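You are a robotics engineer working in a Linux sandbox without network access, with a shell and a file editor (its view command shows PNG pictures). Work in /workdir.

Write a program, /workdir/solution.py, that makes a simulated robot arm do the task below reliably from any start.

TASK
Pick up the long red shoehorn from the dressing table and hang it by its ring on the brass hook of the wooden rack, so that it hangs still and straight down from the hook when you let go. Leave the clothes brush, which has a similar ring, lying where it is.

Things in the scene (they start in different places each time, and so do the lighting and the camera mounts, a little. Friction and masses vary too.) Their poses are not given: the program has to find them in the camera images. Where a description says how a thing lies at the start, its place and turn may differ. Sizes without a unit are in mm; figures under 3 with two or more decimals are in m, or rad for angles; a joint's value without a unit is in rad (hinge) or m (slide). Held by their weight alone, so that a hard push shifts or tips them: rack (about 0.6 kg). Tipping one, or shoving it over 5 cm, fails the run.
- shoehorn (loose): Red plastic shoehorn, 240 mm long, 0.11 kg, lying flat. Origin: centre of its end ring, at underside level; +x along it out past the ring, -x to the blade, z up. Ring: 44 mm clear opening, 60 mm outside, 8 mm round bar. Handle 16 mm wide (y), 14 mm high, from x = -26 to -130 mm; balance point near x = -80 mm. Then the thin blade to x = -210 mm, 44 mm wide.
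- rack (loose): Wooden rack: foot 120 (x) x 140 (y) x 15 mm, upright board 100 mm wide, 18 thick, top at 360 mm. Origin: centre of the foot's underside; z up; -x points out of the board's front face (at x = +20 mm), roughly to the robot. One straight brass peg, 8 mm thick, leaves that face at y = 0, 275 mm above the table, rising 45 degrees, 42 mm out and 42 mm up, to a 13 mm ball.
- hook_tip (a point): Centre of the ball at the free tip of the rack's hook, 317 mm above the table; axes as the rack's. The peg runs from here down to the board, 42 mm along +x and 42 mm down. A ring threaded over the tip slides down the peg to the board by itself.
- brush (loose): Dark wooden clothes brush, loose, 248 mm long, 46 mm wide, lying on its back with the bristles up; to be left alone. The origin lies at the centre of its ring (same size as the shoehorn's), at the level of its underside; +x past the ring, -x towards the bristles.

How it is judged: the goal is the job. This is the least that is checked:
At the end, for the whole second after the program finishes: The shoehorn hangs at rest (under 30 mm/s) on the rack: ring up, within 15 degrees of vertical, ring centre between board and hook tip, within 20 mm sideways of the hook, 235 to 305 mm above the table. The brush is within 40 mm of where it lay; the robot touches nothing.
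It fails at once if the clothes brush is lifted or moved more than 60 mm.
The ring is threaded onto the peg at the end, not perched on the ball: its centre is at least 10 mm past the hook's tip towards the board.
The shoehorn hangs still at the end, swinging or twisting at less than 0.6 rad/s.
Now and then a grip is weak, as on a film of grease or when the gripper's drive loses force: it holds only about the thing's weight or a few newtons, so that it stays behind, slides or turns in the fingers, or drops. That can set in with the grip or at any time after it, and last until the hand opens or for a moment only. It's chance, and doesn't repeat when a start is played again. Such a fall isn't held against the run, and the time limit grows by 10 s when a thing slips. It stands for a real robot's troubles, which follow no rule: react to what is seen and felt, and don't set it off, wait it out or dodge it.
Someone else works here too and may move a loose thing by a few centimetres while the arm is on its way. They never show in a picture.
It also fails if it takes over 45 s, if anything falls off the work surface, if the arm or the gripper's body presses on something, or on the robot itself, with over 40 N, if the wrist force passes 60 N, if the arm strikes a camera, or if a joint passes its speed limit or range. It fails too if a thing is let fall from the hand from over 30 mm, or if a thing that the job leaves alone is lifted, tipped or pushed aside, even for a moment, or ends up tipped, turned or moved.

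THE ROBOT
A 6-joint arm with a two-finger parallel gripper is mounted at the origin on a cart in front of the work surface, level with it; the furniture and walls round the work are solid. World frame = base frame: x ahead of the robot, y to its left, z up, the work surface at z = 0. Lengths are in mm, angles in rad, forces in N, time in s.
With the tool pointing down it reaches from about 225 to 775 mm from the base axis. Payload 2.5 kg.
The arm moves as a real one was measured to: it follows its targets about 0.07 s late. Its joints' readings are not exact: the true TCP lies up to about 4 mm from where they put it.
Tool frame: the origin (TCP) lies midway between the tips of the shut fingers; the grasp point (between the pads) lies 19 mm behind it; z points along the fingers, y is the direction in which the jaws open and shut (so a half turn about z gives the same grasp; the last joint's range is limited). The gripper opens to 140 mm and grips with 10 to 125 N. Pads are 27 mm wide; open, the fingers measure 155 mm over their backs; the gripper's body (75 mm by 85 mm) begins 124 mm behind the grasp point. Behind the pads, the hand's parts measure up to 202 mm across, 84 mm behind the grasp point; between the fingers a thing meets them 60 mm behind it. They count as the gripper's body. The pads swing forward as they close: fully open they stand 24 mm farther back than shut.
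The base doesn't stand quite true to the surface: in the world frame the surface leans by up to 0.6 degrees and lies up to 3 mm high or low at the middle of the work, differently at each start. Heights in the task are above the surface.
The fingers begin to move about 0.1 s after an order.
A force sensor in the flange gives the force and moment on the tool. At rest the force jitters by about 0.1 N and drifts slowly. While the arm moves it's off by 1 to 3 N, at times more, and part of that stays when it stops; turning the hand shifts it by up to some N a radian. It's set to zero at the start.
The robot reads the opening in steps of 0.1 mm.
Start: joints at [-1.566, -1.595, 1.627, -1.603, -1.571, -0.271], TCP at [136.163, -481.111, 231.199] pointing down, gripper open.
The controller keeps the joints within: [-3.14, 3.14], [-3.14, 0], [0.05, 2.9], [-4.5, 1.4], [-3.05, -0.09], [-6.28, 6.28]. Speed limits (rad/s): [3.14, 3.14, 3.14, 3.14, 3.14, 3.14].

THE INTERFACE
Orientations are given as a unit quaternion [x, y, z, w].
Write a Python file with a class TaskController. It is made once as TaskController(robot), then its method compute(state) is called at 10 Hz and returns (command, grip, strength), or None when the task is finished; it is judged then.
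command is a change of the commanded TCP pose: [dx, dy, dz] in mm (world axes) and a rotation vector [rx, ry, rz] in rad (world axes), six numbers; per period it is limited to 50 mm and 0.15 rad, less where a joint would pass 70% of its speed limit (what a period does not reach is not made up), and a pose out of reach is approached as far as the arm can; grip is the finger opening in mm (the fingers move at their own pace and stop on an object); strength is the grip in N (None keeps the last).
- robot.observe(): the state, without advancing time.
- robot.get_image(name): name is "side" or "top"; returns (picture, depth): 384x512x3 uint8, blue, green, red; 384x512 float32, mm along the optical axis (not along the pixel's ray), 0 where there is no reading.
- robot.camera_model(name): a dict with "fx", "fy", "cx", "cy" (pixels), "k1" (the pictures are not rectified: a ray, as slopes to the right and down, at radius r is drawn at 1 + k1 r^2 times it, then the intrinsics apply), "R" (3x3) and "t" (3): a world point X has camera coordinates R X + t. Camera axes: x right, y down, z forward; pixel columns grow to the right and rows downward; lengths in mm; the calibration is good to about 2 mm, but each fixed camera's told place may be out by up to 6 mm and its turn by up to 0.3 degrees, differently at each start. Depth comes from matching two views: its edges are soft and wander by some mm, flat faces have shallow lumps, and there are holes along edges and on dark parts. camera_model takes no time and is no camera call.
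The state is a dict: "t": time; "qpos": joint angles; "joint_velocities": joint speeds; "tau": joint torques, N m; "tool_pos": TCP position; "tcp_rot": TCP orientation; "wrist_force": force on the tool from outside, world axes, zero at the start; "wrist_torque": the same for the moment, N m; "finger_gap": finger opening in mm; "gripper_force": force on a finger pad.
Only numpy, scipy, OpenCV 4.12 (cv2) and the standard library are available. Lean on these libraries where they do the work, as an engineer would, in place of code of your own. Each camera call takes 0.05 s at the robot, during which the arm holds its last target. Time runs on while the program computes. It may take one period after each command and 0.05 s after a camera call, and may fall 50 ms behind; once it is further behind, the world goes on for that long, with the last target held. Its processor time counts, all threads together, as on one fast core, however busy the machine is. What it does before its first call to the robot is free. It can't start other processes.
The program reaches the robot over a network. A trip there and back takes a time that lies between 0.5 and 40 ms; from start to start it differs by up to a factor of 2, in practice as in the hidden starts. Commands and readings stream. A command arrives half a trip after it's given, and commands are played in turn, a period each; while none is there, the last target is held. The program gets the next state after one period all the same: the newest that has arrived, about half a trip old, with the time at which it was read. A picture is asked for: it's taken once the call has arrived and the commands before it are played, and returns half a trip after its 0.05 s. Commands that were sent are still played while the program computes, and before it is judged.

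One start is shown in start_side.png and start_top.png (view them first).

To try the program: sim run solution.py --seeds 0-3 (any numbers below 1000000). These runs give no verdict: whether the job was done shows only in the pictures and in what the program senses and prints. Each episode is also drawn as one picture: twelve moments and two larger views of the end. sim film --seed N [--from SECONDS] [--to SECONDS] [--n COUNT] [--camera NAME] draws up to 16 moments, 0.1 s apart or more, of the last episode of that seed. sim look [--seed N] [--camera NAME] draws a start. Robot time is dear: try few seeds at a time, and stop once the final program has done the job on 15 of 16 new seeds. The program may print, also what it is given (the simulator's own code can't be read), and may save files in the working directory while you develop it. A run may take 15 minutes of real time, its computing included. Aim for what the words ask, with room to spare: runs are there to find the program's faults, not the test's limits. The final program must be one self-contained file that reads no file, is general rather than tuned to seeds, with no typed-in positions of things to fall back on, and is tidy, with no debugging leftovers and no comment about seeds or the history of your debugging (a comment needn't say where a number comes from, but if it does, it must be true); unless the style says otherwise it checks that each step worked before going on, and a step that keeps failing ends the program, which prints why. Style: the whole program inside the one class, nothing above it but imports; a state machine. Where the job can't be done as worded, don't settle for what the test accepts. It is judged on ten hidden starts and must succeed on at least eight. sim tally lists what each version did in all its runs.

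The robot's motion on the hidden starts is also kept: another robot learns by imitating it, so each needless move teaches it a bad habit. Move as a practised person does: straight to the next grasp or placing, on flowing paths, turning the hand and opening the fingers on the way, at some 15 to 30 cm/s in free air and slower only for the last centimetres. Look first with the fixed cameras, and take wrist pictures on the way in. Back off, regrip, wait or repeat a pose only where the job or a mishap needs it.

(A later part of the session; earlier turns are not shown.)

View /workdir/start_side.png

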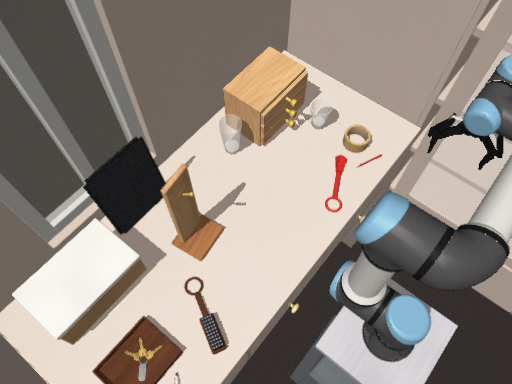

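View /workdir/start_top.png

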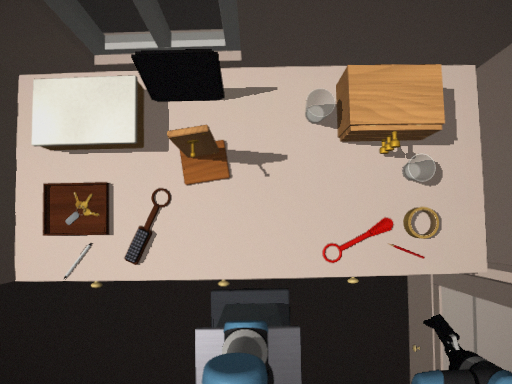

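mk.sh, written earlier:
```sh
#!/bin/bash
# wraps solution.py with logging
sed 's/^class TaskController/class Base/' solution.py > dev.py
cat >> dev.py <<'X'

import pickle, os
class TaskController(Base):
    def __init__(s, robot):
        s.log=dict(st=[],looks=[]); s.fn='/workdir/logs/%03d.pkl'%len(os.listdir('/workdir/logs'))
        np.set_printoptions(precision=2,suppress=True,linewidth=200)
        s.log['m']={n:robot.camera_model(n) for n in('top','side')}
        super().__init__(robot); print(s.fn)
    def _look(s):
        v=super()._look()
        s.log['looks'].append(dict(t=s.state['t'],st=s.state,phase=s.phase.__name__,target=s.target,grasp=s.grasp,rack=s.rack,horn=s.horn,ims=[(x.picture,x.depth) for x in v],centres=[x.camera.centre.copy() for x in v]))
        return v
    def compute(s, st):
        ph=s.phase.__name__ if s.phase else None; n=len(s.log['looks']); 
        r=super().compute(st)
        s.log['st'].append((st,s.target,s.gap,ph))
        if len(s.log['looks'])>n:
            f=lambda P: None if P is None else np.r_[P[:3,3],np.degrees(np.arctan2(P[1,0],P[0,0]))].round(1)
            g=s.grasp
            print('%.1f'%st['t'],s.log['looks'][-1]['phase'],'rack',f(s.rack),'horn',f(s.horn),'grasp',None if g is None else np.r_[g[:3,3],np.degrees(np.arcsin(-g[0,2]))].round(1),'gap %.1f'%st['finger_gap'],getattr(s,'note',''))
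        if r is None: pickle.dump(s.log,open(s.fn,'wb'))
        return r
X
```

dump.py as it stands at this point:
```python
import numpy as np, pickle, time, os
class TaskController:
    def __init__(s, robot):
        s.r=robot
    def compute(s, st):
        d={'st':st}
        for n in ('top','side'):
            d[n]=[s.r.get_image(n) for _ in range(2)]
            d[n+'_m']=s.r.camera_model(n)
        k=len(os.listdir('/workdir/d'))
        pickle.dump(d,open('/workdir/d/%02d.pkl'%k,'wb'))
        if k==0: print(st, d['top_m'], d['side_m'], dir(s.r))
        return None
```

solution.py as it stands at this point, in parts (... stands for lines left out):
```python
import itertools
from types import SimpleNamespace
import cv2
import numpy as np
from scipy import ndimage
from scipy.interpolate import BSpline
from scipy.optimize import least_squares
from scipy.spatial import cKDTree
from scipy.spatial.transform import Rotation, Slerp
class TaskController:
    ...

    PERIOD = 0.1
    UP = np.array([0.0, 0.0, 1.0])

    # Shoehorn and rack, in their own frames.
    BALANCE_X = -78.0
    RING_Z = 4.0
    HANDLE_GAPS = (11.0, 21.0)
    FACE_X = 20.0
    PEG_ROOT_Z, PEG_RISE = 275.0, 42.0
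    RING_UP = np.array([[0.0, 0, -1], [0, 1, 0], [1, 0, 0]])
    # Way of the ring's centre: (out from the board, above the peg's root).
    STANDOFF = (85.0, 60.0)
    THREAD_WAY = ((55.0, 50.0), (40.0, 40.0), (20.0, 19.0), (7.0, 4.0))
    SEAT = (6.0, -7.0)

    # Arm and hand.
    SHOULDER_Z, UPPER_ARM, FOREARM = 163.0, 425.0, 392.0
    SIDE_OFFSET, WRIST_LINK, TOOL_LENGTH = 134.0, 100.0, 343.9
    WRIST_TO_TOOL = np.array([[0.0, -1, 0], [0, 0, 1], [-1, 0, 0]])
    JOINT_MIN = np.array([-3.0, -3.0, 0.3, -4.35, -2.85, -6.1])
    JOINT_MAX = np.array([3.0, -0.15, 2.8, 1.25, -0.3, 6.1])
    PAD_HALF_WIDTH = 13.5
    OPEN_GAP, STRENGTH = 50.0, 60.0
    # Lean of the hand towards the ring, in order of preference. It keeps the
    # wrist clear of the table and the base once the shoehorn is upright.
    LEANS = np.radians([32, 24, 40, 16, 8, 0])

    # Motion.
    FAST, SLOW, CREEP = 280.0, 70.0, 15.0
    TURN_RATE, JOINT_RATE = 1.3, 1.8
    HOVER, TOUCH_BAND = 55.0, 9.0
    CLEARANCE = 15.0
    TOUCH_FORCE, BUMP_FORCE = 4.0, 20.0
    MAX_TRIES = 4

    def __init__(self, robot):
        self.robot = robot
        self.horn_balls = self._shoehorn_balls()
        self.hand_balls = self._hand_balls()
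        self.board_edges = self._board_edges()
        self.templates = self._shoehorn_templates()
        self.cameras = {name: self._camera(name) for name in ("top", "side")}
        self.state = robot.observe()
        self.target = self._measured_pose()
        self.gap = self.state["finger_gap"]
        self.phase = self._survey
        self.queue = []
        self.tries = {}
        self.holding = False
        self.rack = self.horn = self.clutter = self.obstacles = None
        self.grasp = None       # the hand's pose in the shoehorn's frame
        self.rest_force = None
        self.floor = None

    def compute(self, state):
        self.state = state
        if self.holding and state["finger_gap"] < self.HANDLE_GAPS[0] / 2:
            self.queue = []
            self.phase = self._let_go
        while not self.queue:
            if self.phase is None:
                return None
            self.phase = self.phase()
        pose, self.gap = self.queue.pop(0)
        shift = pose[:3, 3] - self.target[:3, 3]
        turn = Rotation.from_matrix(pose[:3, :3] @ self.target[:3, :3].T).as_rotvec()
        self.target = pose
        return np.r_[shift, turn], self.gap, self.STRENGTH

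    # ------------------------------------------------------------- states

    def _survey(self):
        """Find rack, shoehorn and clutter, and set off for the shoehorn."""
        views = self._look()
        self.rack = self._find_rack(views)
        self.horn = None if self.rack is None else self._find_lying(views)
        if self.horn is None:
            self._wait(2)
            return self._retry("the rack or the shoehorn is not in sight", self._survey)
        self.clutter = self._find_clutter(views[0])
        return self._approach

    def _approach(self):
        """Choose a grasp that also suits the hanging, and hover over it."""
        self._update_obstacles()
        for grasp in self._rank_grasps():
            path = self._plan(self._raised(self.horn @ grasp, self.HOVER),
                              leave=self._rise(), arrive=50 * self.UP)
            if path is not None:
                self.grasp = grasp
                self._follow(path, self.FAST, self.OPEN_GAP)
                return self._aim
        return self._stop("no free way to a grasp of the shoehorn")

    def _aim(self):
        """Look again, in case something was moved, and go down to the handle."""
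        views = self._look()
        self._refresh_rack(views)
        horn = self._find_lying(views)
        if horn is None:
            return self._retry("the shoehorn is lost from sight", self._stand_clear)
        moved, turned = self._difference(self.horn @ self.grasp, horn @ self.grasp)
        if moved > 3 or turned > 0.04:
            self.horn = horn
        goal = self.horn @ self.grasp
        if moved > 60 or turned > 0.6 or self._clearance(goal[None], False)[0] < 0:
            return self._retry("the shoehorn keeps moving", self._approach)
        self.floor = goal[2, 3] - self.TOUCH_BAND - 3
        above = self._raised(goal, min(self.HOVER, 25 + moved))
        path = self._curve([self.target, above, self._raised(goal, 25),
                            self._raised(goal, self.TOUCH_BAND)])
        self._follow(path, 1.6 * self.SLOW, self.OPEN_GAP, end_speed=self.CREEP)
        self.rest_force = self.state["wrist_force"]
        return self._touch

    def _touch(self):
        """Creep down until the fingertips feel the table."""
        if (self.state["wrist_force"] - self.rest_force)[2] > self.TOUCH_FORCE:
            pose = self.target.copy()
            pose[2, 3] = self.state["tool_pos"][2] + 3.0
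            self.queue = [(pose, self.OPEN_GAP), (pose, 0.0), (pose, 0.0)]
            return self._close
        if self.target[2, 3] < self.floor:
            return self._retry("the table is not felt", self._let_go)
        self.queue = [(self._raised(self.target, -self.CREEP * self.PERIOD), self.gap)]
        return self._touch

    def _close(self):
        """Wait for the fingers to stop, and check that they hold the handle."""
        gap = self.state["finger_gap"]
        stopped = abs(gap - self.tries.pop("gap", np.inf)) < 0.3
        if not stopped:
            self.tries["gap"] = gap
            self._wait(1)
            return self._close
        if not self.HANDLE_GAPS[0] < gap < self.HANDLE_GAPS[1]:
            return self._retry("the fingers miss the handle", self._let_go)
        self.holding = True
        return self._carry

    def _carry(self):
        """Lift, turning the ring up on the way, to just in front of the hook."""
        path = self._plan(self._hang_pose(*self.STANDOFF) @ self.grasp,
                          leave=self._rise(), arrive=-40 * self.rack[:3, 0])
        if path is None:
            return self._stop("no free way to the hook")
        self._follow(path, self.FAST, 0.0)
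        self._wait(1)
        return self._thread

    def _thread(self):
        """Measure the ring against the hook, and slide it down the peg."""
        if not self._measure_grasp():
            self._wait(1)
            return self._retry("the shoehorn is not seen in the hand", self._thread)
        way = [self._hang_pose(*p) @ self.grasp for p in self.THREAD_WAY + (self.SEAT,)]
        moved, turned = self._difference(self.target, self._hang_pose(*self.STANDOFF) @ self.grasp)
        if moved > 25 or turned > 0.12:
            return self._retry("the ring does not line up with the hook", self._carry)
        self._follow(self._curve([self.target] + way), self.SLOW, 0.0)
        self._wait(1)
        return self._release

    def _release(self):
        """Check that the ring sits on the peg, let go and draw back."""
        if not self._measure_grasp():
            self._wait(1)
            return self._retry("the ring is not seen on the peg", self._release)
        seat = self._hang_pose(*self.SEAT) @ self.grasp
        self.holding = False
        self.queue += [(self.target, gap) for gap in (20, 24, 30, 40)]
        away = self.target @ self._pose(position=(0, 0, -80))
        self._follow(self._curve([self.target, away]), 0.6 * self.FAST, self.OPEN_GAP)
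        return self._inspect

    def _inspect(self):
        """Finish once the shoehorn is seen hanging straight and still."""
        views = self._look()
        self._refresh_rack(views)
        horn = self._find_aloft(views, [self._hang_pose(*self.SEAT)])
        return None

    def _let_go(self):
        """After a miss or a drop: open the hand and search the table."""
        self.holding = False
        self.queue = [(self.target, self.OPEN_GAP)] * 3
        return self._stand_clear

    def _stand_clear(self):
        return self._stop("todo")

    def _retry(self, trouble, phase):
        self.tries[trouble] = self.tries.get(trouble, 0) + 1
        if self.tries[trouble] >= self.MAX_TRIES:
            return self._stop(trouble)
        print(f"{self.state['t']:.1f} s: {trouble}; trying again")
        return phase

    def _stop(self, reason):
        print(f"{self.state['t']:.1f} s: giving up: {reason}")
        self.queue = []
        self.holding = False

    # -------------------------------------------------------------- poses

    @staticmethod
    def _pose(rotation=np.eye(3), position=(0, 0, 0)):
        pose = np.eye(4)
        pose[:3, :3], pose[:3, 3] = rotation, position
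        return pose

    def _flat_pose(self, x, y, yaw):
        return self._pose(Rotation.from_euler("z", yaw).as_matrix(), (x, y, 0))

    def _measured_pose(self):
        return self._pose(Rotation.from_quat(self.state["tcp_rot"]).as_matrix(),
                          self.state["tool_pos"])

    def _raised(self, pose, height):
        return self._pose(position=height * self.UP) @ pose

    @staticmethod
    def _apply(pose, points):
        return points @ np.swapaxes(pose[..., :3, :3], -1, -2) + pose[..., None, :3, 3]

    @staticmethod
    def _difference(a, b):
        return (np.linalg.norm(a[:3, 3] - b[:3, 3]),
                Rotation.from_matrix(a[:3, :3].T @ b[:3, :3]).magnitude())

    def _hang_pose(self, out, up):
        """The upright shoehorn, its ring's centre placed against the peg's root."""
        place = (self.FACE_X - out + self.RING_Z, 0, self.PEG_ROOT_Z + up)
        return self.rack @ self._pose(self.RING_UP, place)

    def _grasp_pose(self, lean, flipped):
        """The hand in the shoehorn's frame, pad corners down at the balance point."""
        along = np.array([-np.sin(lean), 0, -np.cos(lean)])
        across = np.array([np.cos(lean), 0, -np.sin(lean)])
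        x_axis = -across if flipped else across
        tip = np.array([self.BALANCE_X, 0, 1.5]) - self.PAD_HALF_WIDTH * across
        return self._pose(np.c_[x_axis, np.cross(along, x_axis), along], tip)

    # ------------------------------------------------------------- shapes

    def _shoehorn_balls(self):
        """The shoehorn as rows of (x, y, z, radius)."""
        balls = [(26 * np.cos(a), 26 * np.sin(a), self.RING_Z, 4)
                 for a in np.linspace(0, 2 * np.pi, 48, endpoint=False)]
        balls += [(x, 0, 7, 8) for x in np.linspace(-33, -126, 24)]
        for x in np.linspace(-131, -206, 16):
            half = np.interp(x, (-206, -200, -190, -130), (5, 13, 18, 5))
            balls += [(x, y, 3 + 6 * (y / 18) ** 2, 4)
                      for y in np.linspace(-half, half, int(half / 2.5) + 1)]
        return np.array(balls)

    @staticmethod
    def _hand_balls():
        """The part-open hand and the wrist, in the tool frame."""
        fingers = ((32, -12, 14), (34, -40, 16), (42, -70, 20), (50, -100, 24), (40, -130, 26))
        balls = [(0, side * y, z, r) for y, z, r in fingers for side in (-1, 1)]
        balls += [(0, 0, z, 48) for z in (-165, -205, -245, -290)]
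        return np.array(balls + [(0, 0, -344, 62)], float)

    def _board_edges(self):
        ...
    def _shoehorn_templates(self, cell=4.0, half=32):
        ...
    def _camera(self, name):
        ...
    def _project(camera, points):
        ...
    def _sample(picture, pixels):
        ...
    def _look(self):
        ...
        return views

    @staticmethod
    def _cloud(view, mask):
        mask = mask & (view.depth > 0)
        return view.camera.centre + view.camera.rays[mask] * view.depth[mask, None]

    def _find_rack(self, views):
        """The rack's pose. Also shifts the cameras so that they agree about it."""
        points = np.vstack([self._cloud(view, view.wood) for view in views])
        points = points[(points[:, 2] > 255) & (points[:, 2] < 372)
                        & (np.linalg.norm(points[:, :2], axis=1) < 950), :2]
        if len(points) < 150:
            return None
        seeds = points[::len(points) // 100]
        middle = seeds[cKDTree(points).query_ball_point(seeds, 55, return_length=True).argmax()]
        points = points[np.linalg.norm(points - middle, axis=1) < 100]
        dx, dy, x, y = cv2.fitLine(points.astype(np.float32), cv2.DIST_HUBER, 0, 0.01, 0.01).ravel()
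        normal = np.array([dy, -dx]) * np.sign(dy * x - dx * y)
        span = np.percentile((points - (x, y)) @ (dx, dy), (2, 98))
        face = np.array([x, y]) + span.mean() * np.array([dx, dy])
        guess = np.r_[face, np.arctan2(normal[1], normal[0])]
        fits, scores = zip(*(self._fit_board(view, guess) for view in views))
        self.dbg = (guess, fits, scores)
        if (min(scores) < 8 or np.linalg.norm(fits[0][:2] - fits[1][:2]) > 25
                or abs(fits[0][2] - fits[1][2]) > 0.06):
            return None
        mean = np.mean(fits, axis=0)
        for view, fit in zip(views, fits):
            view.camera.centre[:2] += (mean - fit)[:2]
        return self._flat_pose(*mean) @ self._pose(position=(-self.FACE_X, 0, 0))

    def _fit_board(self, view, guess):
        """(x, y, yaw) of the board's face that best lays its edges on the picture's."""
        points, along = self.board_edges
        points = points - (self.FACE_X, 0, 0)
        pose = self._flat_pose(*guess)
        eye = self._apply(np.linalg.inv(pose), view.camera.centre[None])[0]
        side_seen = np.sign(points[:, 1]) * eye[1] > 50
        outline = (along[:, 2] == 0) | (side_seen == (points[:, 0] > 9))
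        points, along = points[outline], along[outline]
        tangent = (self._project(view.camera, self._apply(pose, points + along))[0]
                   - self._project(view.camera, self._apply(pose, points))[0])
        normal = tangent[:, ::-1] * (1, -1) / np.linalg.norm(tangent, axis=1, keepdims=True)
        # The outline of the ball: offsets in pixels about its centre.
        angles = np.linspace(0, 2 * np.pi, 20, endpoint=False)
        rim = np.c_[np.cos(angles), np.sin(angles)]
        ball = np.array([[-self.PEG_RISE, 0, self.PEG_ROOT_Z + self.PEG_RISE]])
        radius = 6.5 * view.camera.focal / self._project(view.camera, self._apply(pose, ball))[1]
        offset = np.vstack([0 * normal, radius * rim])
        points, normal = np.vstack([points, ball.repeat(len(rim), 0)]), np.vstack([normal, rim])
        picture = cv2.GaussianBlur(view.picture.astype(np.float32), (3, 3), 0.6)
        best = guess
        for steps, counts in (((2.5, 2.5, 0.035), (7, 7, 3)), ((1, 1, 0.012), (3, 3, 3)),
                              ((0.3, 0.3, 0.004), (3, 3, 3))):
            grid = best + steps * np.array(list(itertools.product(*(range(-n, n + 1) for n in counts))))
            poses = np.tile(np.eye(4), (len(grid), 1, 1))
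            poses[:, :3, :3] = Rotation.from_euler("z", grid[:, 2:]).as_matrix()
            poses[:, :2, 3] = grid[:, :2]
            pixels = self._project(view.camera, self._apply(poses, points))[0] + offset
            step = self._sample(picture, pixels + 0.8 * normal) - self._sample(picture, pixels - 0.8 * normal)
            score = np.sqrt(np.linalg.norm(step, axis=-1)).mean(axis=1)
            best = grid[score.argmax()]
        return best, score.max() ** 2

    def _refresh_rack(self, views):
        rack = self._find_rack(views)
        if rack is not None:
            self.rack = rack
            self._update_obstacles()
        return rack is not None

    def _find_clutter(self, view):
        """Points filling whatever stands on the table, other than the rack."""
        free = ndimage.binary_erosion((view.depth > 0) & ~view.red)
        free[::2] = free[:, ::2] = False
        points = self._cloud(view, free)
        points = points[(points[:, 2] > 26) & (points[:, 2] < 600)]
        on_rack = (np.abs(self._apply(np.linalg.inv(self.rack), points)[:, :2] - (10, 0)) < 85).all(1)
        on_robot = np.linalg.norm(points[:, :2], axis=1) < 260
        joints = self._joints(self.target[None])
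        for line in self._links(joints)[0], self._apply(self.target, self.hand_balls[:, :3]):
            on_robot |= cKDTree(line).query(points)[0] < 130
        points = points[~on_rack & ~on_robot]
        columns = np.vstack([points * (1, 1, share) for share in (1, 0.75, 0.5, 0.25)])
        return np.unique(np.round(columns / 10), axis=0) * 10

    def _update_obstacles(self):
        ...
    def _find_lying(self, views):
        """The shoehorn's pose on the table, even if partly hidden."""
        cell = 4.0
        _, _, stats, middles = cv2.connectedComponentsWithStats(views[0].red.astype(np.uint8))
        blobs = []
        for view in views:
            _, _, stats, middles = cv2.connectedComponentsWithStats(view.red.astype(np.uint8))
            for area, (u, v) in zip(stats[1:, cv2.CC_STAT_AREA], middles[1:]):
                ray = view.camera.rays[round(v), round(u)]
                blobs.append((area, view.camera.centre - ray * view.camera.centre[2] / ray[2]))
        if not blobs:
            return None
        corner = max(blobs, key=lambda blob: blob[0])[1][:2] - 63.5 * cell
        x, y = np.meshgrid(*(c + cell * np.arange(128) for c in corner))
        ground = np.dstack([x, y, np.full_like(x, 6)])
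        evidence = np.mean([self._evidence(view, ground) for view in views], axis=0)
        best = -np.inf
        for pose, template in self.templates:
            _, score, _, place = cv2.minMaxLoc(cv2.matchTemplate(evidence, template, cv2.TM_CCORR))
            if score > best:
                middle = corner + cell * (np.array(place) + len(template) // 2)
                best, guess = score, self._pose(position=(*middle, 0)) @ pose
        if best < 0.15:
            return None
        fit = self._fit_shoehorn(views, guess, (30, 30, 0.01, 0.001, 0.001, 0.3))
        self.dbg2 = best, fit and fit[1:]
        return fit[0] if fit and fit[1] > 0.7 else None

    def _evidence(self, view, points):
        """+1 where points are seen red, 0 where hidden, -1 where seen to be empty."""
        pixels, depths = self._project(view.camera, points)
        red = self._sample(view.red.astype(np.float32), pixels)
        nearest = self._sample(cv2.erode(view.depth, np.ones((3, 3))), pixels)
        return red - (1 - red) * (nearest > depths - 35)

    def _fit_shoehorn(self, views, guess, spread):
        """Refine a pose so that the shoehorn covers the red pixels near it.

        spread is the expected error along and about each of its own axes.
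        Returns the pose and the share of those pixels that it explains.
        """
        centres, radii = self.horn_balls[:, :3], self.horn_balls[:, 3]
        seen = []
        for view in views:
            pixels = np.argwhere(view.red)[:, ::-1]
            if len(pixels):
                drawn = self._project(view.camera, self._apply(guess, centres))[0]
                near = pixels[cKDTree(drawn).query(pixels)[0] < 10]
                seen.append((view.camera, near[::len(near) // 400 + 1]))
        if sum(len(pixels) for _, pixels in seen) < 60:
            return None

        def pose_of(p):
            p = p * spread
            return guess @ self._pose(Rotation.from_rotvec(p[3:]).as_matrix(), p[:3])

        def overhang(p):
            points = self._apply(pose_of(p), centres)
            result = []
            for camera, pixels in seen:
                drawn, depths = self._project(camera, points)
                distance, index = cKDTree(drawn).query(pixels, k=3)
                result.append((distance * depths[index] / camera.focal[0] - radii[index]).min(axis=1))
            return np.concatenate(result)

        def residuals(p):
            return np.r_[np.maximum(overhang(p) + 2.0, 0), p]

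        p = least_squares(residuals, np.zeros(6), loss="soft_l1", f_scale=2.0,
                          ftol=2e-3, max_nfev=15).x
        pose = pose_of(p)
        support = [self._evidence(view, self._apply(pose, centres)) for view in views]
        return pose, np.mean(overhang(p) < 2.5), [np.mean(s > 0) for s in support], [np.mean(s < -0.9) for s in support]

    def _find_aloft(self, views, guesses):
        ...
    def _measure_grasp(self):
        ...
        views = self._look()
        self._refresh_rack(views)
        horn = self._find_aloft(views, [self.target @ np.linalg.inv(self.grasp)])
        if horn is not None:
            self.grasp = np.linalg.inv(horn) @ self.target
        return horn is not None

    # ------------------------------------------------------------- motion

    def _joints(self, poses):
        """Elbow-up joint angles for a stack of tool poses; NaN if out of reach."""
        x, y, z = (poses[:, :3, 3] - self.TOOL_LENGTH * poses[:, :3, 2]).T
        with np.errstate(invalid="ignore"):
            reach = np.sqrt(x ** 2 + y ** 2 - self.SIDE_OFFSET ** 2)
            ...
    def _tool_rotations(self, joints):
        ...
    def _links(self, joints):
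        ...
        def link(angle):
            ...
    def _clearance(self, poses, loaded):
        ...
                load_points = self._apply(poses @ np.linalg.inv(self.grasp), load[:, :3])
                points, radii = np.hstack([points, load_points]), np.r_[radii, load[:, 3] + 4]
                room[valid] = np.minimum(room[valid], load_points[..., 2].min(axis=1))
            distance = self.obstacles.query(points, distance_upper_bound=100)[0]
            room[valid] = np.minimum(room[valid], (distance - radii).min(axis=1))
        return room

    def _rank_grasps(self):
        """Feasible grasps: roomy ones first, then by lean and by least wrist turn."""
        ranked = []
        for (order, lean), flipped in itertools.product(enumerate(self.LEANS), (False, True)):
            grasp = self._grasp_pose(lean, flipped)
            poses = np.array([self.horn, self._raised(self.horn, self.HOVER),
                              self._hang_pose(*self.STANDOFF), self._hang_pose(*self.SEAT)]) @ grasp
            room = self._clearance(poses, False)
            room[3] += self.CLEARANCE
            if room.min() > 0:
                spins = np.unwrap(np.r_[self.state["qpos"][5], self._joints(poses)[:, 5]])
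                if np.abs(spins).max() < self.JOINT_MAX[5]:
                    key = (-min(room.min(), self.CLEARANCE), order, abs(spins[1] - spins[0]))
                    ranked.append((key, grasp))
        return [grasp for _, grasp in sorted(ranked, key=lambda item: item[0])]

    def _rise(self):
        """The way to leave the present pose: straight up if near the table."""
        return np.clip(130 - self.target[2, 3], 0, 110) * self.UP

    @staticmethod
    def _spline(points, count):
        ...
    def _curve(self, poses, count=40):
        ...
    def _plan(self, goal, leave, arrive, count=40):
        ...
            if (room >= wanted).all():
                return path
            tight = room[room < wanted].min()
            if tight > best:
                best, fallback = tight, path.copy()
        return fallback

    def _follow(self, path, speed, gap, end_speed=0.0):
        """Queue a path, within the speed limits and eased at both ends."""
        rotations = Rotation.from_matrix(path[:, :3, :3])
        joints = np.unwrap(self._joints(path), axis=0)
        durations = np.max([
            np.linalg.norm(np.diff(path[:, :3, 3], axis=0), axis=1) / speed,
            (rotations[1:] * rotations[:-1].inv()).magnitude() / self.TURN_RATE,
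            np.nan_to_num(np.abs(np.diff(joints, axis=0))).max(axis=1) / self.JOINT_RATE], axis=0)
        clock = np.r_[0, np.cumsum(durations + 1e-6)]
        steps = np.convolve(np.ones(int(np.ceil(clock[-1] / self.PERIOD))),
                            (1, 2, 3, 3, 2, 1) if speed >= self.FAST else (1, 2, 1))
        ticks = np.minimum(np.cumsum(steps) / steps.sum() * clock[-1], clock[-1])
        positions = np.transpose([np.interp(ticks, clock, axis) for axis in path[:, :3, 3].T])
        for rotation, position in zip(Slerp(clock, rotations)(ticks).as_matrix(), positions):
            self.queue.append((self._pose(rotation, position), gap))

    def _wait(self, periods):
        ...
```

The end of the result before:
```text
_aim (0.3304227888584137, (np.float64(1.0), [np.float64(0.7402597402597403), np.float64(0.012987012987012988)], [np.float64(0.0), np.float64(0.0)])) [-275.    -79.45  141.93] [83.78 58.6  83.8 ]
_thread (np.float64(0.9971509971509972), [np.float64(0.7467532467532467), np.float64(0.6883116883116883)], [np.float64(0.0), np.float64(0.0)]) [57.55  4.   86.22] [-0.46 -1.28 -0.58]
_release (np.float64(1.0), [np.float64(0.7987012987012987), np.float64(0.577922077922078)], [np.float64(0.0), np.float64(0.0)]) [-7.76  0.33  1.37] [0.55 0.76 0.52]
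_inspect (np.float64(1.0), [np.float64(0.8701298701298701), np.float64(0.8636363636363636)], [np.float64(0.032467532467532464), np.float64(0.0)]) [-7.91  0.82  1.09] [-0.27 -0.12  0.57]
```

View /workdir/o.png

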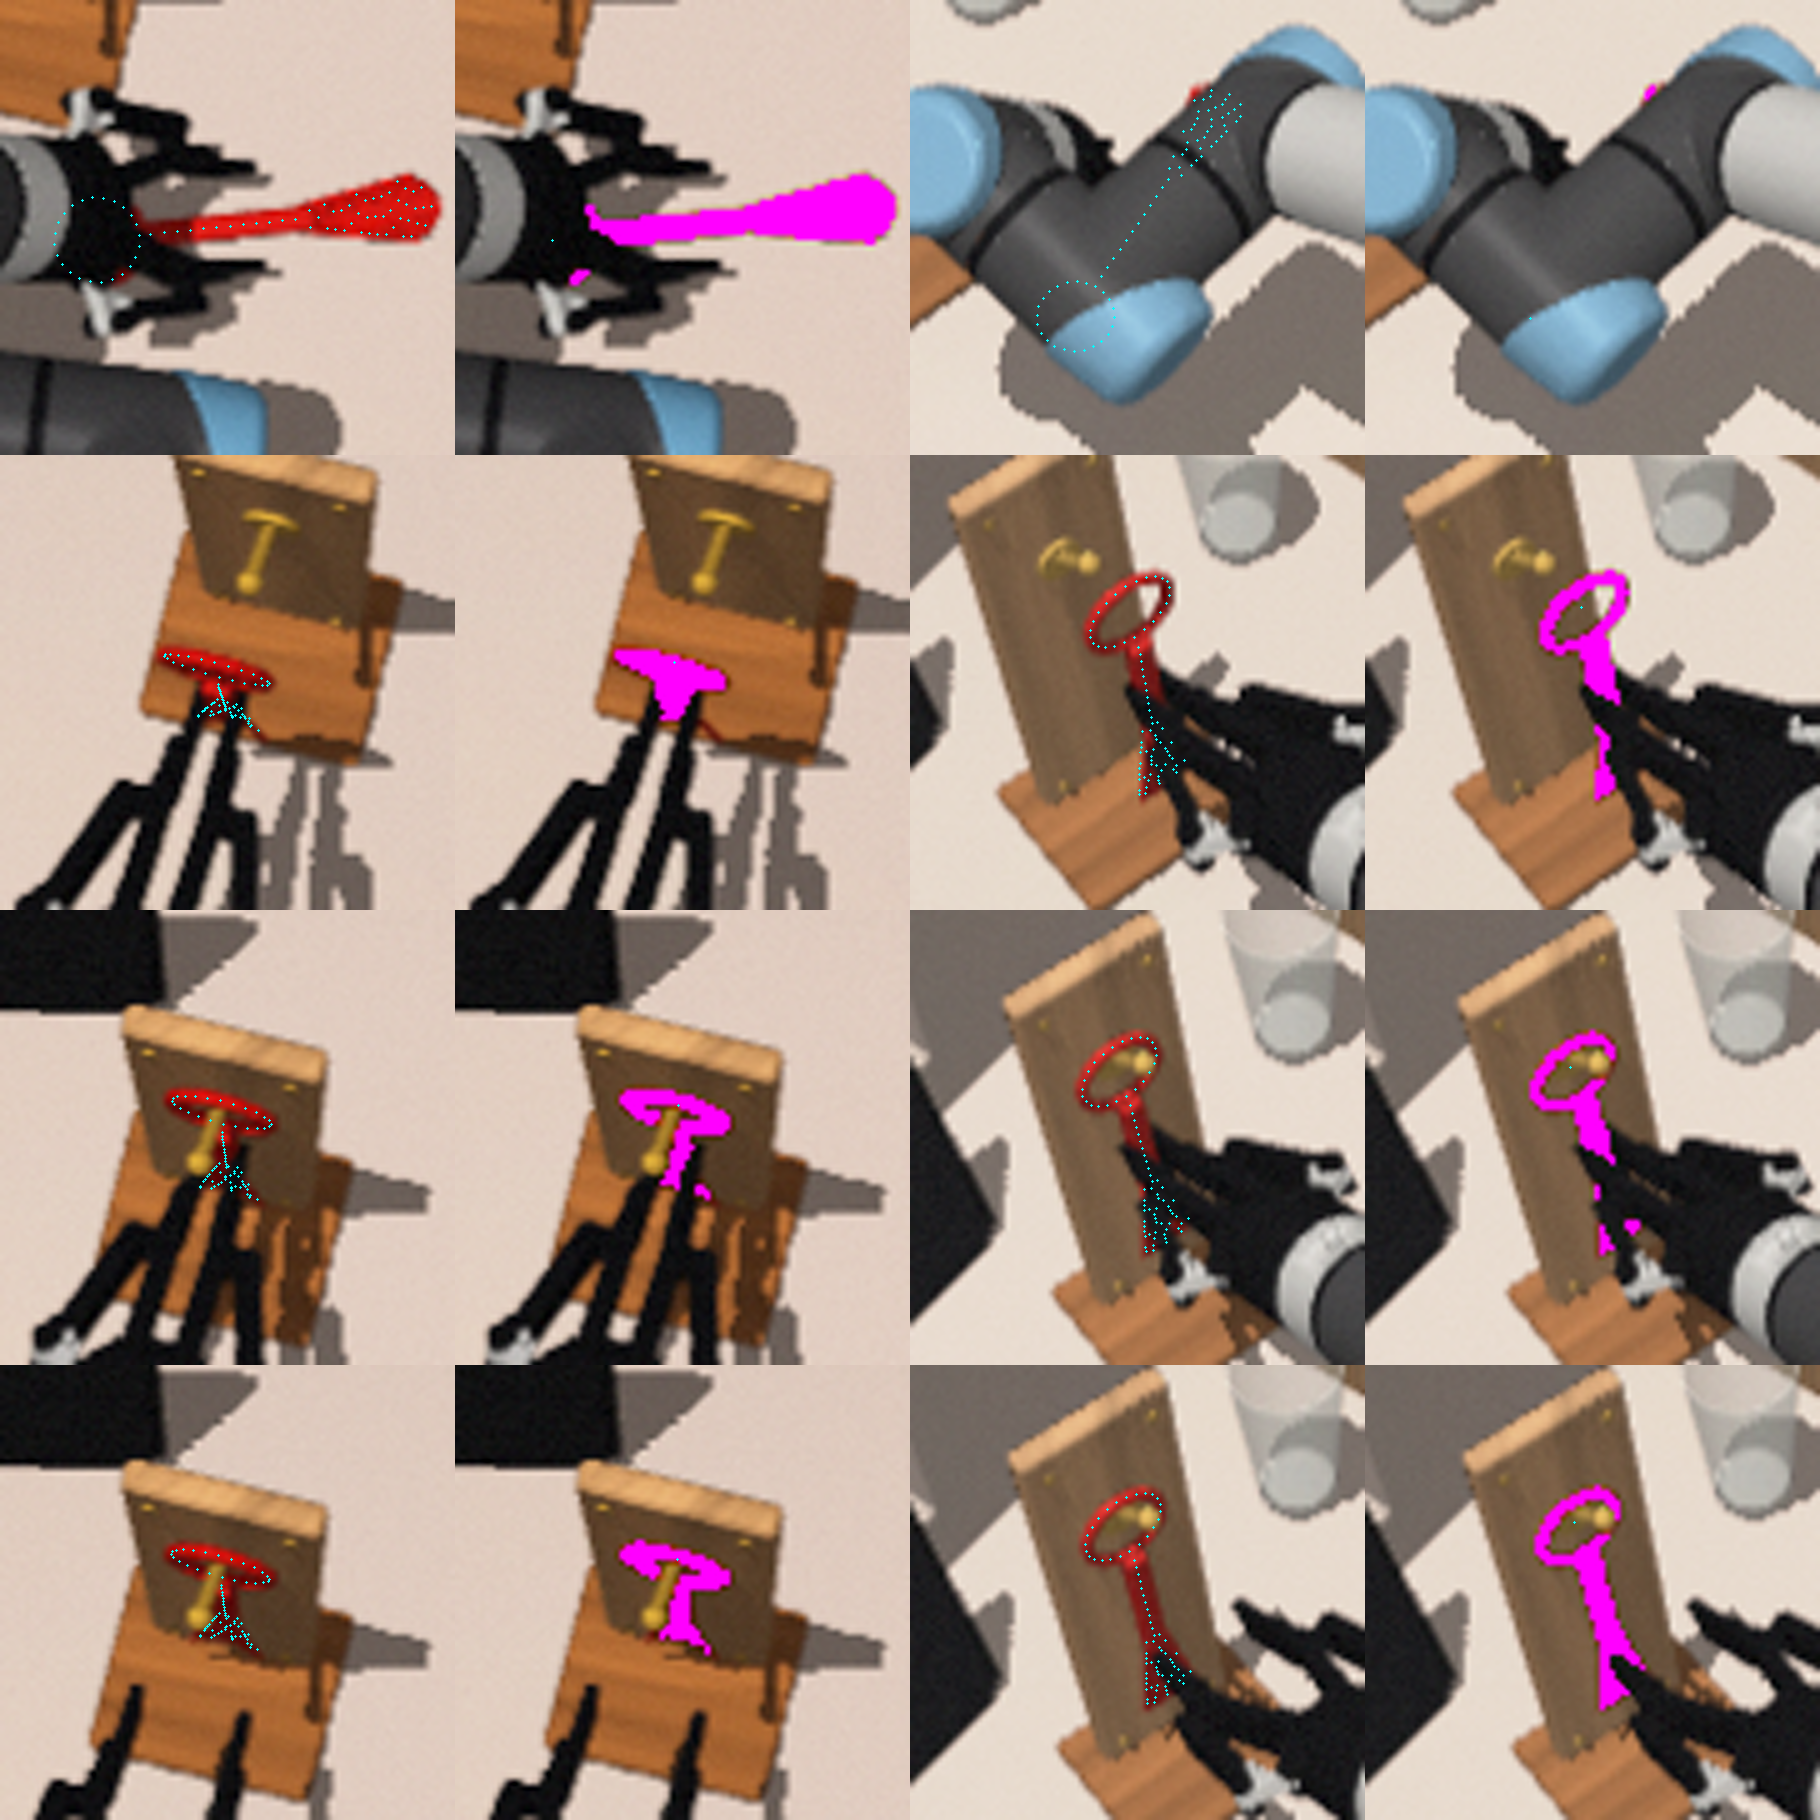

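```bash
cd /workdir; cat > ed.py <<'E'
import re
s=open('solution.py').read()
def cut(a,b,new):
    global s
    i=s.index(a);j=s.index(b,i);s=s[:i]+new+s[j:]
def rep(a,b):
    global s
    assert a in s,a
    s=s.replace(a,b)
rep("HANDLE_GAPS = (11.0, 21.0)","HANDLE_GAPS = (7.0, 21.0)")
rep("((55.0, 50.0), (40.0, 40.0), (20.0, 19.0), (7.0, 4.0))","((58.0, 51.0), (40.0, 40.0), (21.0, 20.0), (9.0, 6.0))")
rep("SEAT = (6.0, -7.0)","SEAT = (8.0, -2.5)")
rep("np.radians([32, 24, 40, 16, 8, 0])","np.radians([32, 28, 36, 24, 40, 20, 45, 16, 12, 8])")
rep("280.0, 70.0, 15.0","280.0, 90.0, 13.0")
rep("55.0, 9.0","55.0, 8.0")
rep("TOUCH_FORCE, BUMP_FORCE = 4.0, 20.0","TOUCH_FORCE = 2.0")
rep("(40, -130, 26)","(48, -135, 26)")
rep("""        self.rest_force = None
        self.floor = None
""","""        self.board_scores = None
        self.rest_force = self.floor = self.deadline = self.last_seen = None
""")
rep('''        if self.holding and state["finger_gap"] < self.HANDLE_GAPS[0] / 2:
            self.queue = []
            self.phase = self._let_go
''','''        if self.holding and state["finger_gap"] < self.HANDLE_GAPS[0]:
            self.holding, self.queue = False, []
            self.phase = self._retry("the shoehorn slipped out of the fingers", self._let_go)
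''')
cut("    def _survey(self):","    def _retry(",'''    def _survey(self):
        """Find rack, shoehorn and clutter while the arm is clear of the table."""
        views = self._look()
        self.horn = self._find_lying(views) if self._align_cameras(views) else None
        if self.horn is None:
            self._wait(2)
            return self._retry("the rack or the shoehorn is not in sight", self._survey)
        self.clutter = self._find_clutter(views[0])
        self._update_obstacles()
        return self._approach

    def _approach(self):
        """Choose a grasp that also suits the hanging, and hover over it."""
        for grasp in self._rank_grasps():
            path = self._plan(self._raised(self.horn @ grasp, self.HOVER),
                              leave=self._rise(), arrive=50 * self.UP)
            if path is not None:
                self.grasp = grasp
                self._follow(path, self.FAST, self.OPEN_GAP)
                return self._aim
        return self._stop("there is no free way to a grasp of the shoehorn")

    def _aim(self):
        """Look again, in case something was moved, and go down to the handle."""
        views = self._look()
        self._track_rack(views)
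        horn = self._find_lying(views)
        if horn is None:
            if self._is_refuted(views, self.horn):
                return self._retry("the shoehorn is lost from sight", self._stand_clear)
            horn = self.horn
        moved, turned = self._difference(self.horn @ self.grasp, horn @ self.grasp)
        if moved > 3 or turned > 0.04:
            self.horn = horn
        goal = self.horn @ self.grasp
        if moved > 70 or turned > 0.6 or self._grasp_room(self.grasp) < self.CLEARANCE / 3:
            return self._retry("the grasp has to be chosen afresh", self._approach)
        self.floor = goal[2, 3] - self.TOUCH_BAND - 4
        way = [self._raised(goal, height) for height in (45, 30, self.TOUCH_BAND)]
        self._follow(self._curve([self.target] + way), 1.4 * self.SLOW, self.OPEN_GAP)
        self.rest_force = None
        return self._touch

    def _touch(self):
        """Creep down until the fingertips feel the table, then close just above it."""
        if self.rest_force is None:
            self.rest_force = self.state["wrist_force"]
        push = (self.state["wrist_force"] - self.rest_force)[2]
        if push > 1.5 * self.TOUCH_FORCE or self.state["gripper_force"] > self.TOUCH_FORCE / 4:
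            pose = self.target.copy()
            pose[2, 3] = self.state["tool_pos"][2] + 3.0
            self.queue = [(pose, 0.0)] * 3
            self.deadline = self.state["t"] + 0.8
            return self._close
        if self.target[2, 3] < self.floor:
            return self._retry("the table is not felt", self._let_go)
        self.queue = [(self._raised(self.target, -self.CREEP * self.PERIOD), self.gap)]
        return self._touch

    def _close(self):
        """Wait for the grip to build up, and check that it is on the handle."""
        firm = self.state["gripper_force"] > self.STRENGTH / 2
        if not firm and self.state["t"] < self.deadline:
            self._wait(1)
            return self._close
        if not self.HANDLE_GAPS[0] < self.state["finger_gap"] < self.HANDLE_GAPS[1]:
            return self._retry("the fingers miss the handle", self._let_go)
        if not firm:
            return self._retry("the grip feels weak", self._let_go)
        self.holding = True
        return self._carry

    def _carry(self):
        """Lift, turning the ring up on the way, to just in front of the hook."""
        path = self._plan(self._hang_pose(*self.STANDOFF) @ self.grasp,
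                          leave=self._rise(), arrive=-40 * self.rack[:3, 0])
        if path is None:
            return self._stop("there is no free way to the hook")
        self._follow(path, self.FAST, 0.0)
        self._wait(1)
        return self._thread

    def _thread(self):
        """Measure the ring against the hook, and bring it down along the peg."""
        if not self._measure_grasp():
            self._wait(2)
            return self._retry("the shoehorn is not seen in the hand", self._thread)
        standoff, *way = (self._hang_pose(*place) @ self.grasp
                          for place in (self.STANDOFF, *self.THREAD_WAY, self.SEAT))
        if self._clearance(np.array([standoff, *way]), False).min() < -self.CLEARANCE:
            return self._retry("the shoehorn has turned too far in the fingers", self._lay_down)
        moved, turned = self._difference(self.target, standoff)
        if moved > 25 or turned > 0.12:
            self._follow(self._curve([self.target, standoff]), 1.4 * self.SLOW, 0.0)
            self._wait(1)
            return self._retry("the ring does not line up with the hook", self._thread)
        self._follow(self._curve([self.target, *way]), self.SLOW, 0.0)
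        self._wait(1)
        return self._release

    def _release(self):
        """Check that the ring is round the peg, let go and draw back."""
        if not self._measure_grasp():
            self._wait(2)
            return self._retry("the ring is not seen on the peg", self._release)
        horn = self.target @ np.linalg.inv(self.grasp)
        if not self._is_threaded(horn):
            back = self._pose(position=(self.SEAT[0] - self.STANDOFF[0]) * self.rack[:3, 0])
            self._follow(self._curve([self.target, back @ self.target]), self.SLOW, 0.0)
            self._wait(1)
            return self._retry("the ring missed the peg", self._thread)
        seat, hand = self._hang_pose(*self.SEAT), self.target
        moved, turned = self._difference(horn, seat)
        if moved > 4 or turned > 0.07:
            hand = seat @ self.grasp
            self._follow(self._curve([self.target, hand]), self.SLOW / 2, 0.0)
        self.holding = False
        # Barely parted fingers steady the shoehorn while it settles.
        self.queue += [(hand, gap) for gap in (19, 20, 23, 32)]
        away = hand @ self._pose(position=(0, 0, -80))
        self._follow(self._curve([hand, away]), 0.6 * self.FAST, self.OPEN_GAP)
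        self.last_seen, self.deadline = None, self.state["t"] + 8
        return self._inspect

    def _inspect(self):
        """Finish once two looks show the shoehorn hanging straight and still."""
        views = self._look()
        self._track_rack(views)
        horn = self._find_hanging(views)
        if horn is None:
            return self._retry("the shoehorn does not hang on the hook", self._search)
        straight = horn[2, 0] > np.cos(0.08)
        if straight and self.last_seen is not None and self._difference(horn, self.last_seen)[1] < 0.04:
            print(f"{self.state['t']:.1f} s: the shoehorn hangs on the hook")
            return None
        if self.state["t"] > self.deadline:
            return self._stop("the shoehorn does not come to rest hanging straight")
        self.last_seen = horn
        self._wait(1)
        return self._inspect

    def _lay_down(self):
        """Put a badly held shoehorn back where it lay, to grasp it afresh."""
        goal = self.horn @ self.grasp
        goal = self._raised(goal, max(12, 25 - goal[2, 3]))
        path = self._plan(goal, leave=-40 * self.rack[:3, 0], arrive=100 * self.UP)
        if path is None:
            return self._stop("the shoehorn can be neither hung nor laid down")
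        self._follow(path, self.FAST, 0.0)
        return self._let_go

    def _let_go(self):
        """After a miss or a slip: open the hand and free it from the shoehorn."""
        self.holding = False
        self.queue = [(self.target, self.OPEN_GAP)] * 3
        near_rack = np.linalg.norm((self.target - self.rack)[:2, 3]) < 70
        if near_rack or self.target[2, 3] < self.HOVER:
            step = -70 * self.target[:3, 2] if near_rack else (self.HOVER + 10 - self.target[2, 3]) * self.UP
            away = self._pose(position=step) @ self.target
            self._follow(self._curve([self.target, away]), 0.6 * self.FAST, self.OPEN_GAP)
        else:
            self._wait(4)
        return self._search

    def _search(self):
        """Find out where the shoehorn has got to."""
        views = self._look()
        self._track_rack(views)
        if self._find_hanging(views) is not None:
            self.last_seen, self.deadline = None, self.state["t"] + 8
            return self._inspect
        horn = self._find_lying(views)
        if horn is None:
            return self._retry("the shoehorn is lost from sight", self._stand_clear)
        self.horn = horn
        return self._approach

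    def _stand_clear(self):
        """Take the arm out of the cameras' view of the table."""
        path = self._plan(self.home, leave=self._rise(), arrive=0 * self.UP)
        if path is None:
            return self._stop("there is no free way out of the cameras' view")
        self._follow(path, self.FAST, self.OPEN_GAP)
        return self._search

''')
rep("self.target = self._measured_pose()","self.home = self.target = self._measured_pose()")
rep('''    def _grasp_pose(''','''    def _is_threaded(self, horn):
        up, side, out = (np.linalg.inv(self._hang_pose(0, 0)) @ horn)[:3, 3]
        return out < self.PEG_RISE - 12 and np.hypot(side, up - out) < 22

    def _grasp_pose(''')
rep('''    def _find_rack(self, views):
        """The rack's pose. Also shifts the cameras so that they agree about it."""''','''    def _find_board(self, views):
        """Each camera's fit of the rack's board and its score, or None."""''')
cut("        fits, scores = zip(","    def _fit_board",'''        fits, scores = zip(*(self._fit_board(view, guess) for view in views))
        return np.array(fits), np.array(scores)

    def _align_cameras(self, views):
        """Find the rack, and shift the cameras so that they agree about it."""
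        found = self._find_board(views)
        if found is None:
            return False
        fits, self.board_scores = found
        mean = fits.mean(axis=0)
        if (np.abs(fits - mean) > (15, 15, 0.05)).any():
            return False
        for view, fit in zip(views, fits):
            view.camera.centre[:2] += (mean - fit)[:2]
        self.rack = self._rack_pose(mean)
        return True

    def _track_rack(self, views):
        """Follow the rack if it was moved, trusting only cameras that see it well."""
        found = self._find_board(views)
        if found is None:
            return
        fits = found[0][found[1] > 0.7 * self.board_scores]
        changes = [self._difference(self.rack, self._rack_pose(fit)) for fit in fits]
        if changes and all(moved > 2.5 or turned > 0.06 for moved, turned in changes):
            self.rack = self._rack_pose(fits.mean(axis=0))
            self._update_obstacles()

    def _rack_pose(self, face):
        return self._flat_pose(*face) @ self._pose(position=(-self.FACE_X, 0, 0))

''')
cut("    def _refresh_rack(","    def _find_clutter","")
rep("        _, _, stats, middles = cv2.connectedComponentsWithStats(views[0].red.astype(np.uint8))\n","")
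cut("        fit = self._fit_shoehorn(views, guess, (30","    def _evidence","""        return self._fit_shoehorn(views, guess, (30, 30, 0.01, 0.001, 0.001, 0.3))

""")
rep("        Returns the pose and the share of those pixels that it explains.\n","        Returns None if no pose agrees with the pictures.\n")
cut("        support = [self._ev","    # ------------------------------------------------------------- motion",'''        explained = np.mean(overhang(p) < 2.5) > 0.85
        return pose if explained and not self._is_refuted(views, pose) else None

    def _is_refuted(self, views, horn):
        """Whether a camera sees empty space where the shoehorn is supposed to be."""
        points = self._apply(horn, self.horn_balls[:, :3])
        return any(np.mean(self._evidence(view, points) < -0.9) > 0.2 for view in views)

    def _find_hanging(self, views):
        horn = self._fit_shoehorn(views, self._hang_pose(5, -8), (15, 15, 15, 0.03, 0.1, 0.1))
        return horn if horn is not None and self._is_threaded(horn) else None

    def _measure_grasp(self):
        """Update the rack and the shoehorn's place in the hand from one look."""
        views = self._look()
        self._track_rack(views)
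        for guess in self._held_guesses(views):
            horn = self._fit_shoehorn(views, guess, (15, 15, 15, 0.02, 0.1, 0.02))
            if horn is not None:
                self.grasp = np.linalg.inv(horn) @ self.target
                return True
        return False

    def _held_guesses(self, views):
        """The expected pose in the hand, then the likeliest slid and turned ones."""
        expected = self.target @ np.linalg.inv(self.grasp)
        yield expected
        pivot = self._pose(position=(self.grasp[0, 3] + 8, 0, 7))
        poses = np.array([
            expected @ pivot @ self._pose(Rotation.from_euler("y", turn).as_matrix())
            @ self._pose(position=(slide, 0, 0)) @ np.linalg.inv(pivot)
            for turn in np.radians(np.arange(-120, 121, 8)) for slide in range(-50, 51, 10)])
        points = self._apply(poses, self.horn_balls[::2, :3])
        misfit = 0
        for view in views:
            distance = cv2.distanceTransform(np.uint8(~view.red), cv2.DIST_L2, 3)
            misfit += np.minimum(self._sample(distance, self._project(view.camera, points)[0]), 8).mean(axis=1)
        yield from poses[np.argsort(misfit)[:4]]

''')
cut("    def _rank_grasps(","    def _rise(",'''    def _grasp_room(self, grasp):
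        """Least room for the arm when picking and hanging with this grasp."""
        horns = np.array([self.horn, self._raised(self.horn, self.HOVER),
                          self._hang_pose(*self.STANDOFF), self._hang_pose(*self.SEAT)])
        return (self._clearance(horns @ grasp, False) + (0, 0, 0, self.CLEARANCE)).min()

    def _rank_grasps(self):
        """Feasible grasps: roomy ones first, then by lean and by least wrist turn."""
        ranked = []
        for (order, lean), flipped in itertools.product(enumerate(self.LEANS), (False, True)):
            grasp = self._grasp_pose(lean, flipped)
            room = min(self._grasp_room(grasp), self.CLEARANCE)
            if room >= self.CLEARANCE / 3:
                spin = self._joints((self.horn @ grasp)[None])[0, 5] - self.state["qpos"][5]
                ranked.append(((-room, order, -np.cos(spin)), grasp))
        return [grasp for _, grasp in sorted(ranked, key=lambda item: item[0])]

''')
rep("def _follow(self, path, speed, gap, end_speed=0.0)","def _follow(self, path, speed, gap)")
open('solution.py','w').write(s)
E
python3 ed.py
python3 - <<'E'
s=open('mk.sh').read()
s=s.replace("    def compute(s, st):","""    def _fit_shoehorn(s,v,g,sp):
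        h=super()._fit_shoehorn(v,g,sp)
        if h is None: s.note='nofit'
        else:
            rel=np.linalg.inv(s._hang_pose(0,0))@h
            s.note='' if h[2,3]<50 else 'up,side,out %s rot %s'%(rel[:3,3].round(1),np.degrees(Rotation.from_matrix(rel[:3,:3]).as_rotvec()).round(1))
        return h
    def compute(s, st):""")
s=s.replace("'rack',f(s.rack),'horn',f(s.horn)","'rack',f(s.rack)[[0,1,3]],'horn',f(s.horn)[[0,1,3]]")
open('mk.sh','w').write(s)
E
./mk.sh; sim run dev.py --seeds 2-7
```

```text
seed 2: ran (12.66 s, 0.33 s of it while the program computed)
  peaks (forces smoothed over 0.04 s; joint_speed as a share of its limit): {'wrist_N': 15.11, 'joint_speed': 0.35}; upsets: ['shoehorn was moved 19 mm at 1.7 s']
  printed:
    /workdir/logs/7780.pkl
    0.1 _survey rack [704.1  66.9 -12.4] horn [ 372.2 -208.5 -151.9] grasp [-89.4   0.    8.7  32. ] gap 140.0 
    2.8 _aim rack [704.1  66.9 -12.4] horn [ 389.3 -217.8 -152. ] grasp [-89.4   0.    8.7  32. ] gap 50.0 
    8.0 _thread rack [704.1  66.9 -12.4] horn [ 389.3 -217.8 -152. ] grasp [-103.1   -7.6   11.1   31.8] gap 12.0 up,side,out [73.6  7.8 82.2] rot [-0.6  0.2  0.2]
    9.7 _release rack [704.1  66.9 -12.4] horn [ 389.3 -217.8 -152. ] grasp [-102.5   -9.3   11.3   31.7] gap 12.0 up,side,out [-3.1  0.6  7.4] rot [-0.5  0.2 -0.5]
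    11.0 _inspect rack [704.1  66.9 -12.4] horn [ 389.3 -217.8 -152. ] grasp [-102.5   -9.3   11.3   31.7] gap 50.0 up,side,out [-8.1  1.1  4.7] rot [ 0.9 -0.1 -0.1]
    11.2 s: the shoehorn hangs on the hook
    11.2 _inspect rack [704.1  66.9 -12.4] horn [ 389.3 -217.8 -152. ] grasp [-102.5   -9.3   11.3   31.7] gap 50.0 up,side,out [-8.3  1.   4.7] rot [ 0.1 -0.1 -0.1]
seed 3: ran (11.99 s, 0.37 s of it while the program computed)
  peaks (forces smoothed over 0.04 s; joint_speed as a share of its limit): {'wrist_N': 8.4, 'joint_speed': 0.45}; upsets: ['shoehorn was moved 25 mm at 1.1 s']
  printed:
    /workdir/logs/3294.pkl
    0.1 _survey rack [700.8  22.2   3.2] horn [ 418.  -329.5  -84. ] grasp [-89.4   0.    8.7  32. ] gap 140.0 
    2.4 _aim rack [700.8  22.2   3.2] horn [ 405.3 -307.9  -84.2] grasp [-89.4   0.    8.7  32. ] gap 50.0 
    7.4 _thread rack [700.8  22.2   3.2] horn [ 405.3 -307.9  -84.2] grasp [-91.4   0.7   9.1  32.4] gap 12.0 up,side,out [62.  -0.1 85.1] rot [ 0.5 -0.4  0.4]
    9.0 _release rack [700.8  22.2   3.2] horn [ 405.3 -307.9  -84.2] grasp [-91.7   2.    9.4  32.6] gap 12.0 up,side,out [-2.1 -1.2  8.1] rot [ 0.  -0.3  0. ]
    10.3 _inspect rack [700.8  22.2   3.2] horn [ 405.3 -307.9  -84.2] grasp [-91.7   2.    9.4  32.6] gap 50.0 up,side,out [-7.2  1.3  4.1] rot [-0.9 -0.6  0.4]
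    10.5 s: the shoehorn hangs on the hook
    10.5 _inspect rack [700.8  22.2   3.2] horn [ 405.3 -307.9  -84.2] grasp [-91.7   2.    9.4  32.6] gap 50.0 up,side,out [-6.9  1.1  4.2] rot [-0.3 -0.6 -0. ]
seed 4: ran (14.0 s, 0.31 s of it while the program computed)
  peaks (forces smoothed over 0.04 s; joint_speed as a share of its limit): {'wrist_N': 22.02, 'joint_speed': 0.42}
  printed:
    /workdir/logs/9163.pkl
    0.0 _survey rack [592.9 -28.4   1. ] horn [ 375.7  254.3 -153.1] grasp [-89.4   0.    8.7  32. ] gap 140.0 
    4.0 _aim rack [592.9 -28.4   1. ] horn [ 375.7  254.3 -153.1] grasp [-89.4   0.    8.7  32. ] gap 50.0 
    9.4 _thread rack [592.9 -28.4   1. ] horn [ 375.7  254.3 -153.1] grasp [-91.   -3.9   3.3  32. ] gap 12.0 up,side,out [61.6  3.8 90.4] rot [ 0.4 -0.  -0.1]
    11.1 _release rack [592.9 -28.4   1. ] horn [ 375.7  254.3 -153.1] grasp [-91.5  -3.3   3.9  32.5] gap 12.0 up,side,out [-2.  -0.3  8.1] rot [-1.2 -0.5  0.2]
    12.3 _inspect rack [592.9 -28.4   1. ] horn [ 375.7  254.3 -153.1] grasp [-91.5  -3.3   3.9  32.5] gap 50.0 up,side,out [-6.1  0.6  5.7] rot [-1.6  0.2 -0. ]
    12.6 s: the shoehorn hangs on the hook
    12.6 _inspect rack [592.9 -28.4   1. ] horn [ 375.7  254.3 -153.1] grasp [-91.5  -3.3   3.9  32.5] gap 50.0 up,side,out [-7.6  1.2  5.3] rot [-1.3  0.3  0.4]
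seed 5: ran (14.05 s, 0.42 s of it while the program computed)
  peaks (forces smoothed over 0.04 s; joint_speed as a share of its limit): {'wrist_N': 11.06, 'joint_speed': 0.44}
  printed:
    /workdir/logs/0977.pkl
    0.1 _survey rack [612.  123.4  -7.8] horn [ 474.7 -298.7  134.5] grasp [-89.4   0.    8.7  32. ] gap 140.0 
    2.6 _aim rack [612.  123.4  -7.8] horn [ 474.7 -298.7  134.5] grasp [-89.4   0.    8.7  32. ] gap 50.0 
    8.7 s: the ring does not line up with the hook; trying again
    8.7 _thread rack [612.  123.4  -7.8] horn [ 474.7 -298.7  134.5] grasp [-82.7  -2.1   4.8  22.4] gap 15.1 up,side,out [51.3  1.4 75.2] rot [ 0.2  9.6 -0.5]
    9.4 _thread rack [612.  123.4  -7.8] horn [ 474.7 -298.7  134.5] grasp [-81.4  -1.9   4.5  20. ] gap 11.6 up,side,out [58.5 -0.  81.9] rot [-0.1  2.4  0.1]
    11.1 _release rack [612.  123.4  -7.8] horn [ 474.7 -298.7  134.5] grasp [-82.3  -2.4   4.9  20. ] gap 11.6 up,side,out [-1.7  0.6  7.6] rot [ 1.  0. -0.]
    12.3 _inspect rack [612.  123.4  -7.8] horn [ 474.7 -298.7  134.5] grasp [-82.3  -2.4   4.9  20. ] gap 50.0 up,side,out [-9.6  0.9  4.4] rot [ 0.5  0.1 -0.2]
    12.6 s: the shoehorn hangs on the hook
    12.6 _inspect rack [612.  123.4  -7.8] horn [ 474.7 -298.7  134.5] grasp [-82.3  -2.4   4.9  20. ] gap 50.0 up,side,out [-10.    0.9   4. ] rot [0.5 0.  0.1]
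seed 6: ran (12.32 s, 0.27 s of it while the program computed)
  peaks (forces smoothed over 0.04 s; joint_speed as a share of its limit): {'wrist_N': 14.23, 'joint_speed': 0.49}
  printed:
    /workdir/logs/5719.pkl
    0.0 _survey rack [620.7  13.6 -11.2] horn [511.5 173.2  65.3] grasp [-89.4   0.    8.7  32. ] gap 140.0 
    3.5 _aim rack [620.7  13.6 -11.2] horn [511.5 173.2  65.3] grasp [-89.4   0.    8.7  32. ] gap 50.0 
    7.8 _thread rack [620.7  13.6 -11.2] horn [511.5 173.2  65.3] grasp [-87.2  -1.9   9.9  32.3] gap 12.0 up,side,out [57.8  1.8 84.3] rot [ 0.3 -0.3 -0.1]
    9.4 _release rack [620.7  13.6 -11.2] horn [511.5 173.2  65.3] grasp [-87.8  -1.9   9.7  32. ] gap 12.0 up,side,out [-2.   0.3  7.7] rot [0.1 0.4 0.2]
    10.7 _inspect rack [620.7  13.6 -11.2] horn [511.5 173.2  65.3] grasp [-87.8  -1.9   9.7  32. ] gap 50.0 up,side,out [-8.   0.7  5.4] rot [0.5 0.3 0.4]
    10.9 s: the shoehorn hangs on the hook
    10.9 _inspect rack [620.7  13.6 -11.2] horn [511.5 173.2  65.3] grasp [-87.8  -1.9   9.7  32. ] gap 50.0 up,side,out [-9.   0.1  4.8] rot [0.2 0.3 0.3]
seed 7: ran (11.67 s, 0.33 s of it while the program computed)
  peaks (forces smoothed over 0.04 s; joint_speed as a share of its limit): {'wrist_N': 11.49, 'joint_speed': 0.56}
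  printed:
    /workdir/logs/3019.pkl
    0.1 _survey rack [616.5 -78.7  -6.8] horn [ 600.3 -246.4   19. ] grasp [-90.3   0.    7.   24. ] gap 140.0 
    2.6 _aim rack [616.5 -78.7  -6.8] horn [ 600.3 -246.4   19. ] grasp [-90.3   0.    7.   24. ] gap 50.0 
    7.1 _thread rack [616.5 -78.7  -6.8] horn [ 600.3 -246.4   19. ] grasp [-90.1  -3.3   6.7  24.4] gap 12.1 up,side,out [59.8  4.5 85.9] rot [ 0.6 -0.4  0.7]
    8.8 _release rack [616.5 -78.7  -6.8] horn [ 600.3 -246.4   19. ] grasp [-88.5  -3.2   7.5  24.4] gap 12.1 up,side,out [-4.1 -0.6  7.3] rot [ 0.2 -0.1 -0.4]
    10.0 _inspect rack [616.5 -78.7  -6.8] horn [ 600.3 -246.4   19. ] grasp [-88.5  -3.2   7.5  24.4] gap 50.0 up,side,out [-8.5  1.7  3.6] rot [-0.2 -0.5 -0.3]
    10.2 s: the shoehorn hangs on the hook
    10.2 _inspect rack [616.5 -78.7  -6.8] horn [ 600.3 -246.4   19. ] grasp [-88.5  -3.2   7.5  24.4] gap 50.0 up,side,out [-8.6  1.7  3.6] rot [-0.7 -0.5 -0.3]
seed 2 drawn, picture: /workdir/pics/film_16_2.png
seed 3 drawn, picture: /workdir/pics/film_16_3.png
seed 4 drawn, picture: /workdir/pics/film_16_4.png
seed 5 drawn, picture: /workdir/pics/film_16_5.png
seed 6 drawn, picture: /workdir/pics/film_16_6.png
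seed 7 drawn, picture: /workdir/pics/film_16_7.png
6 run
```

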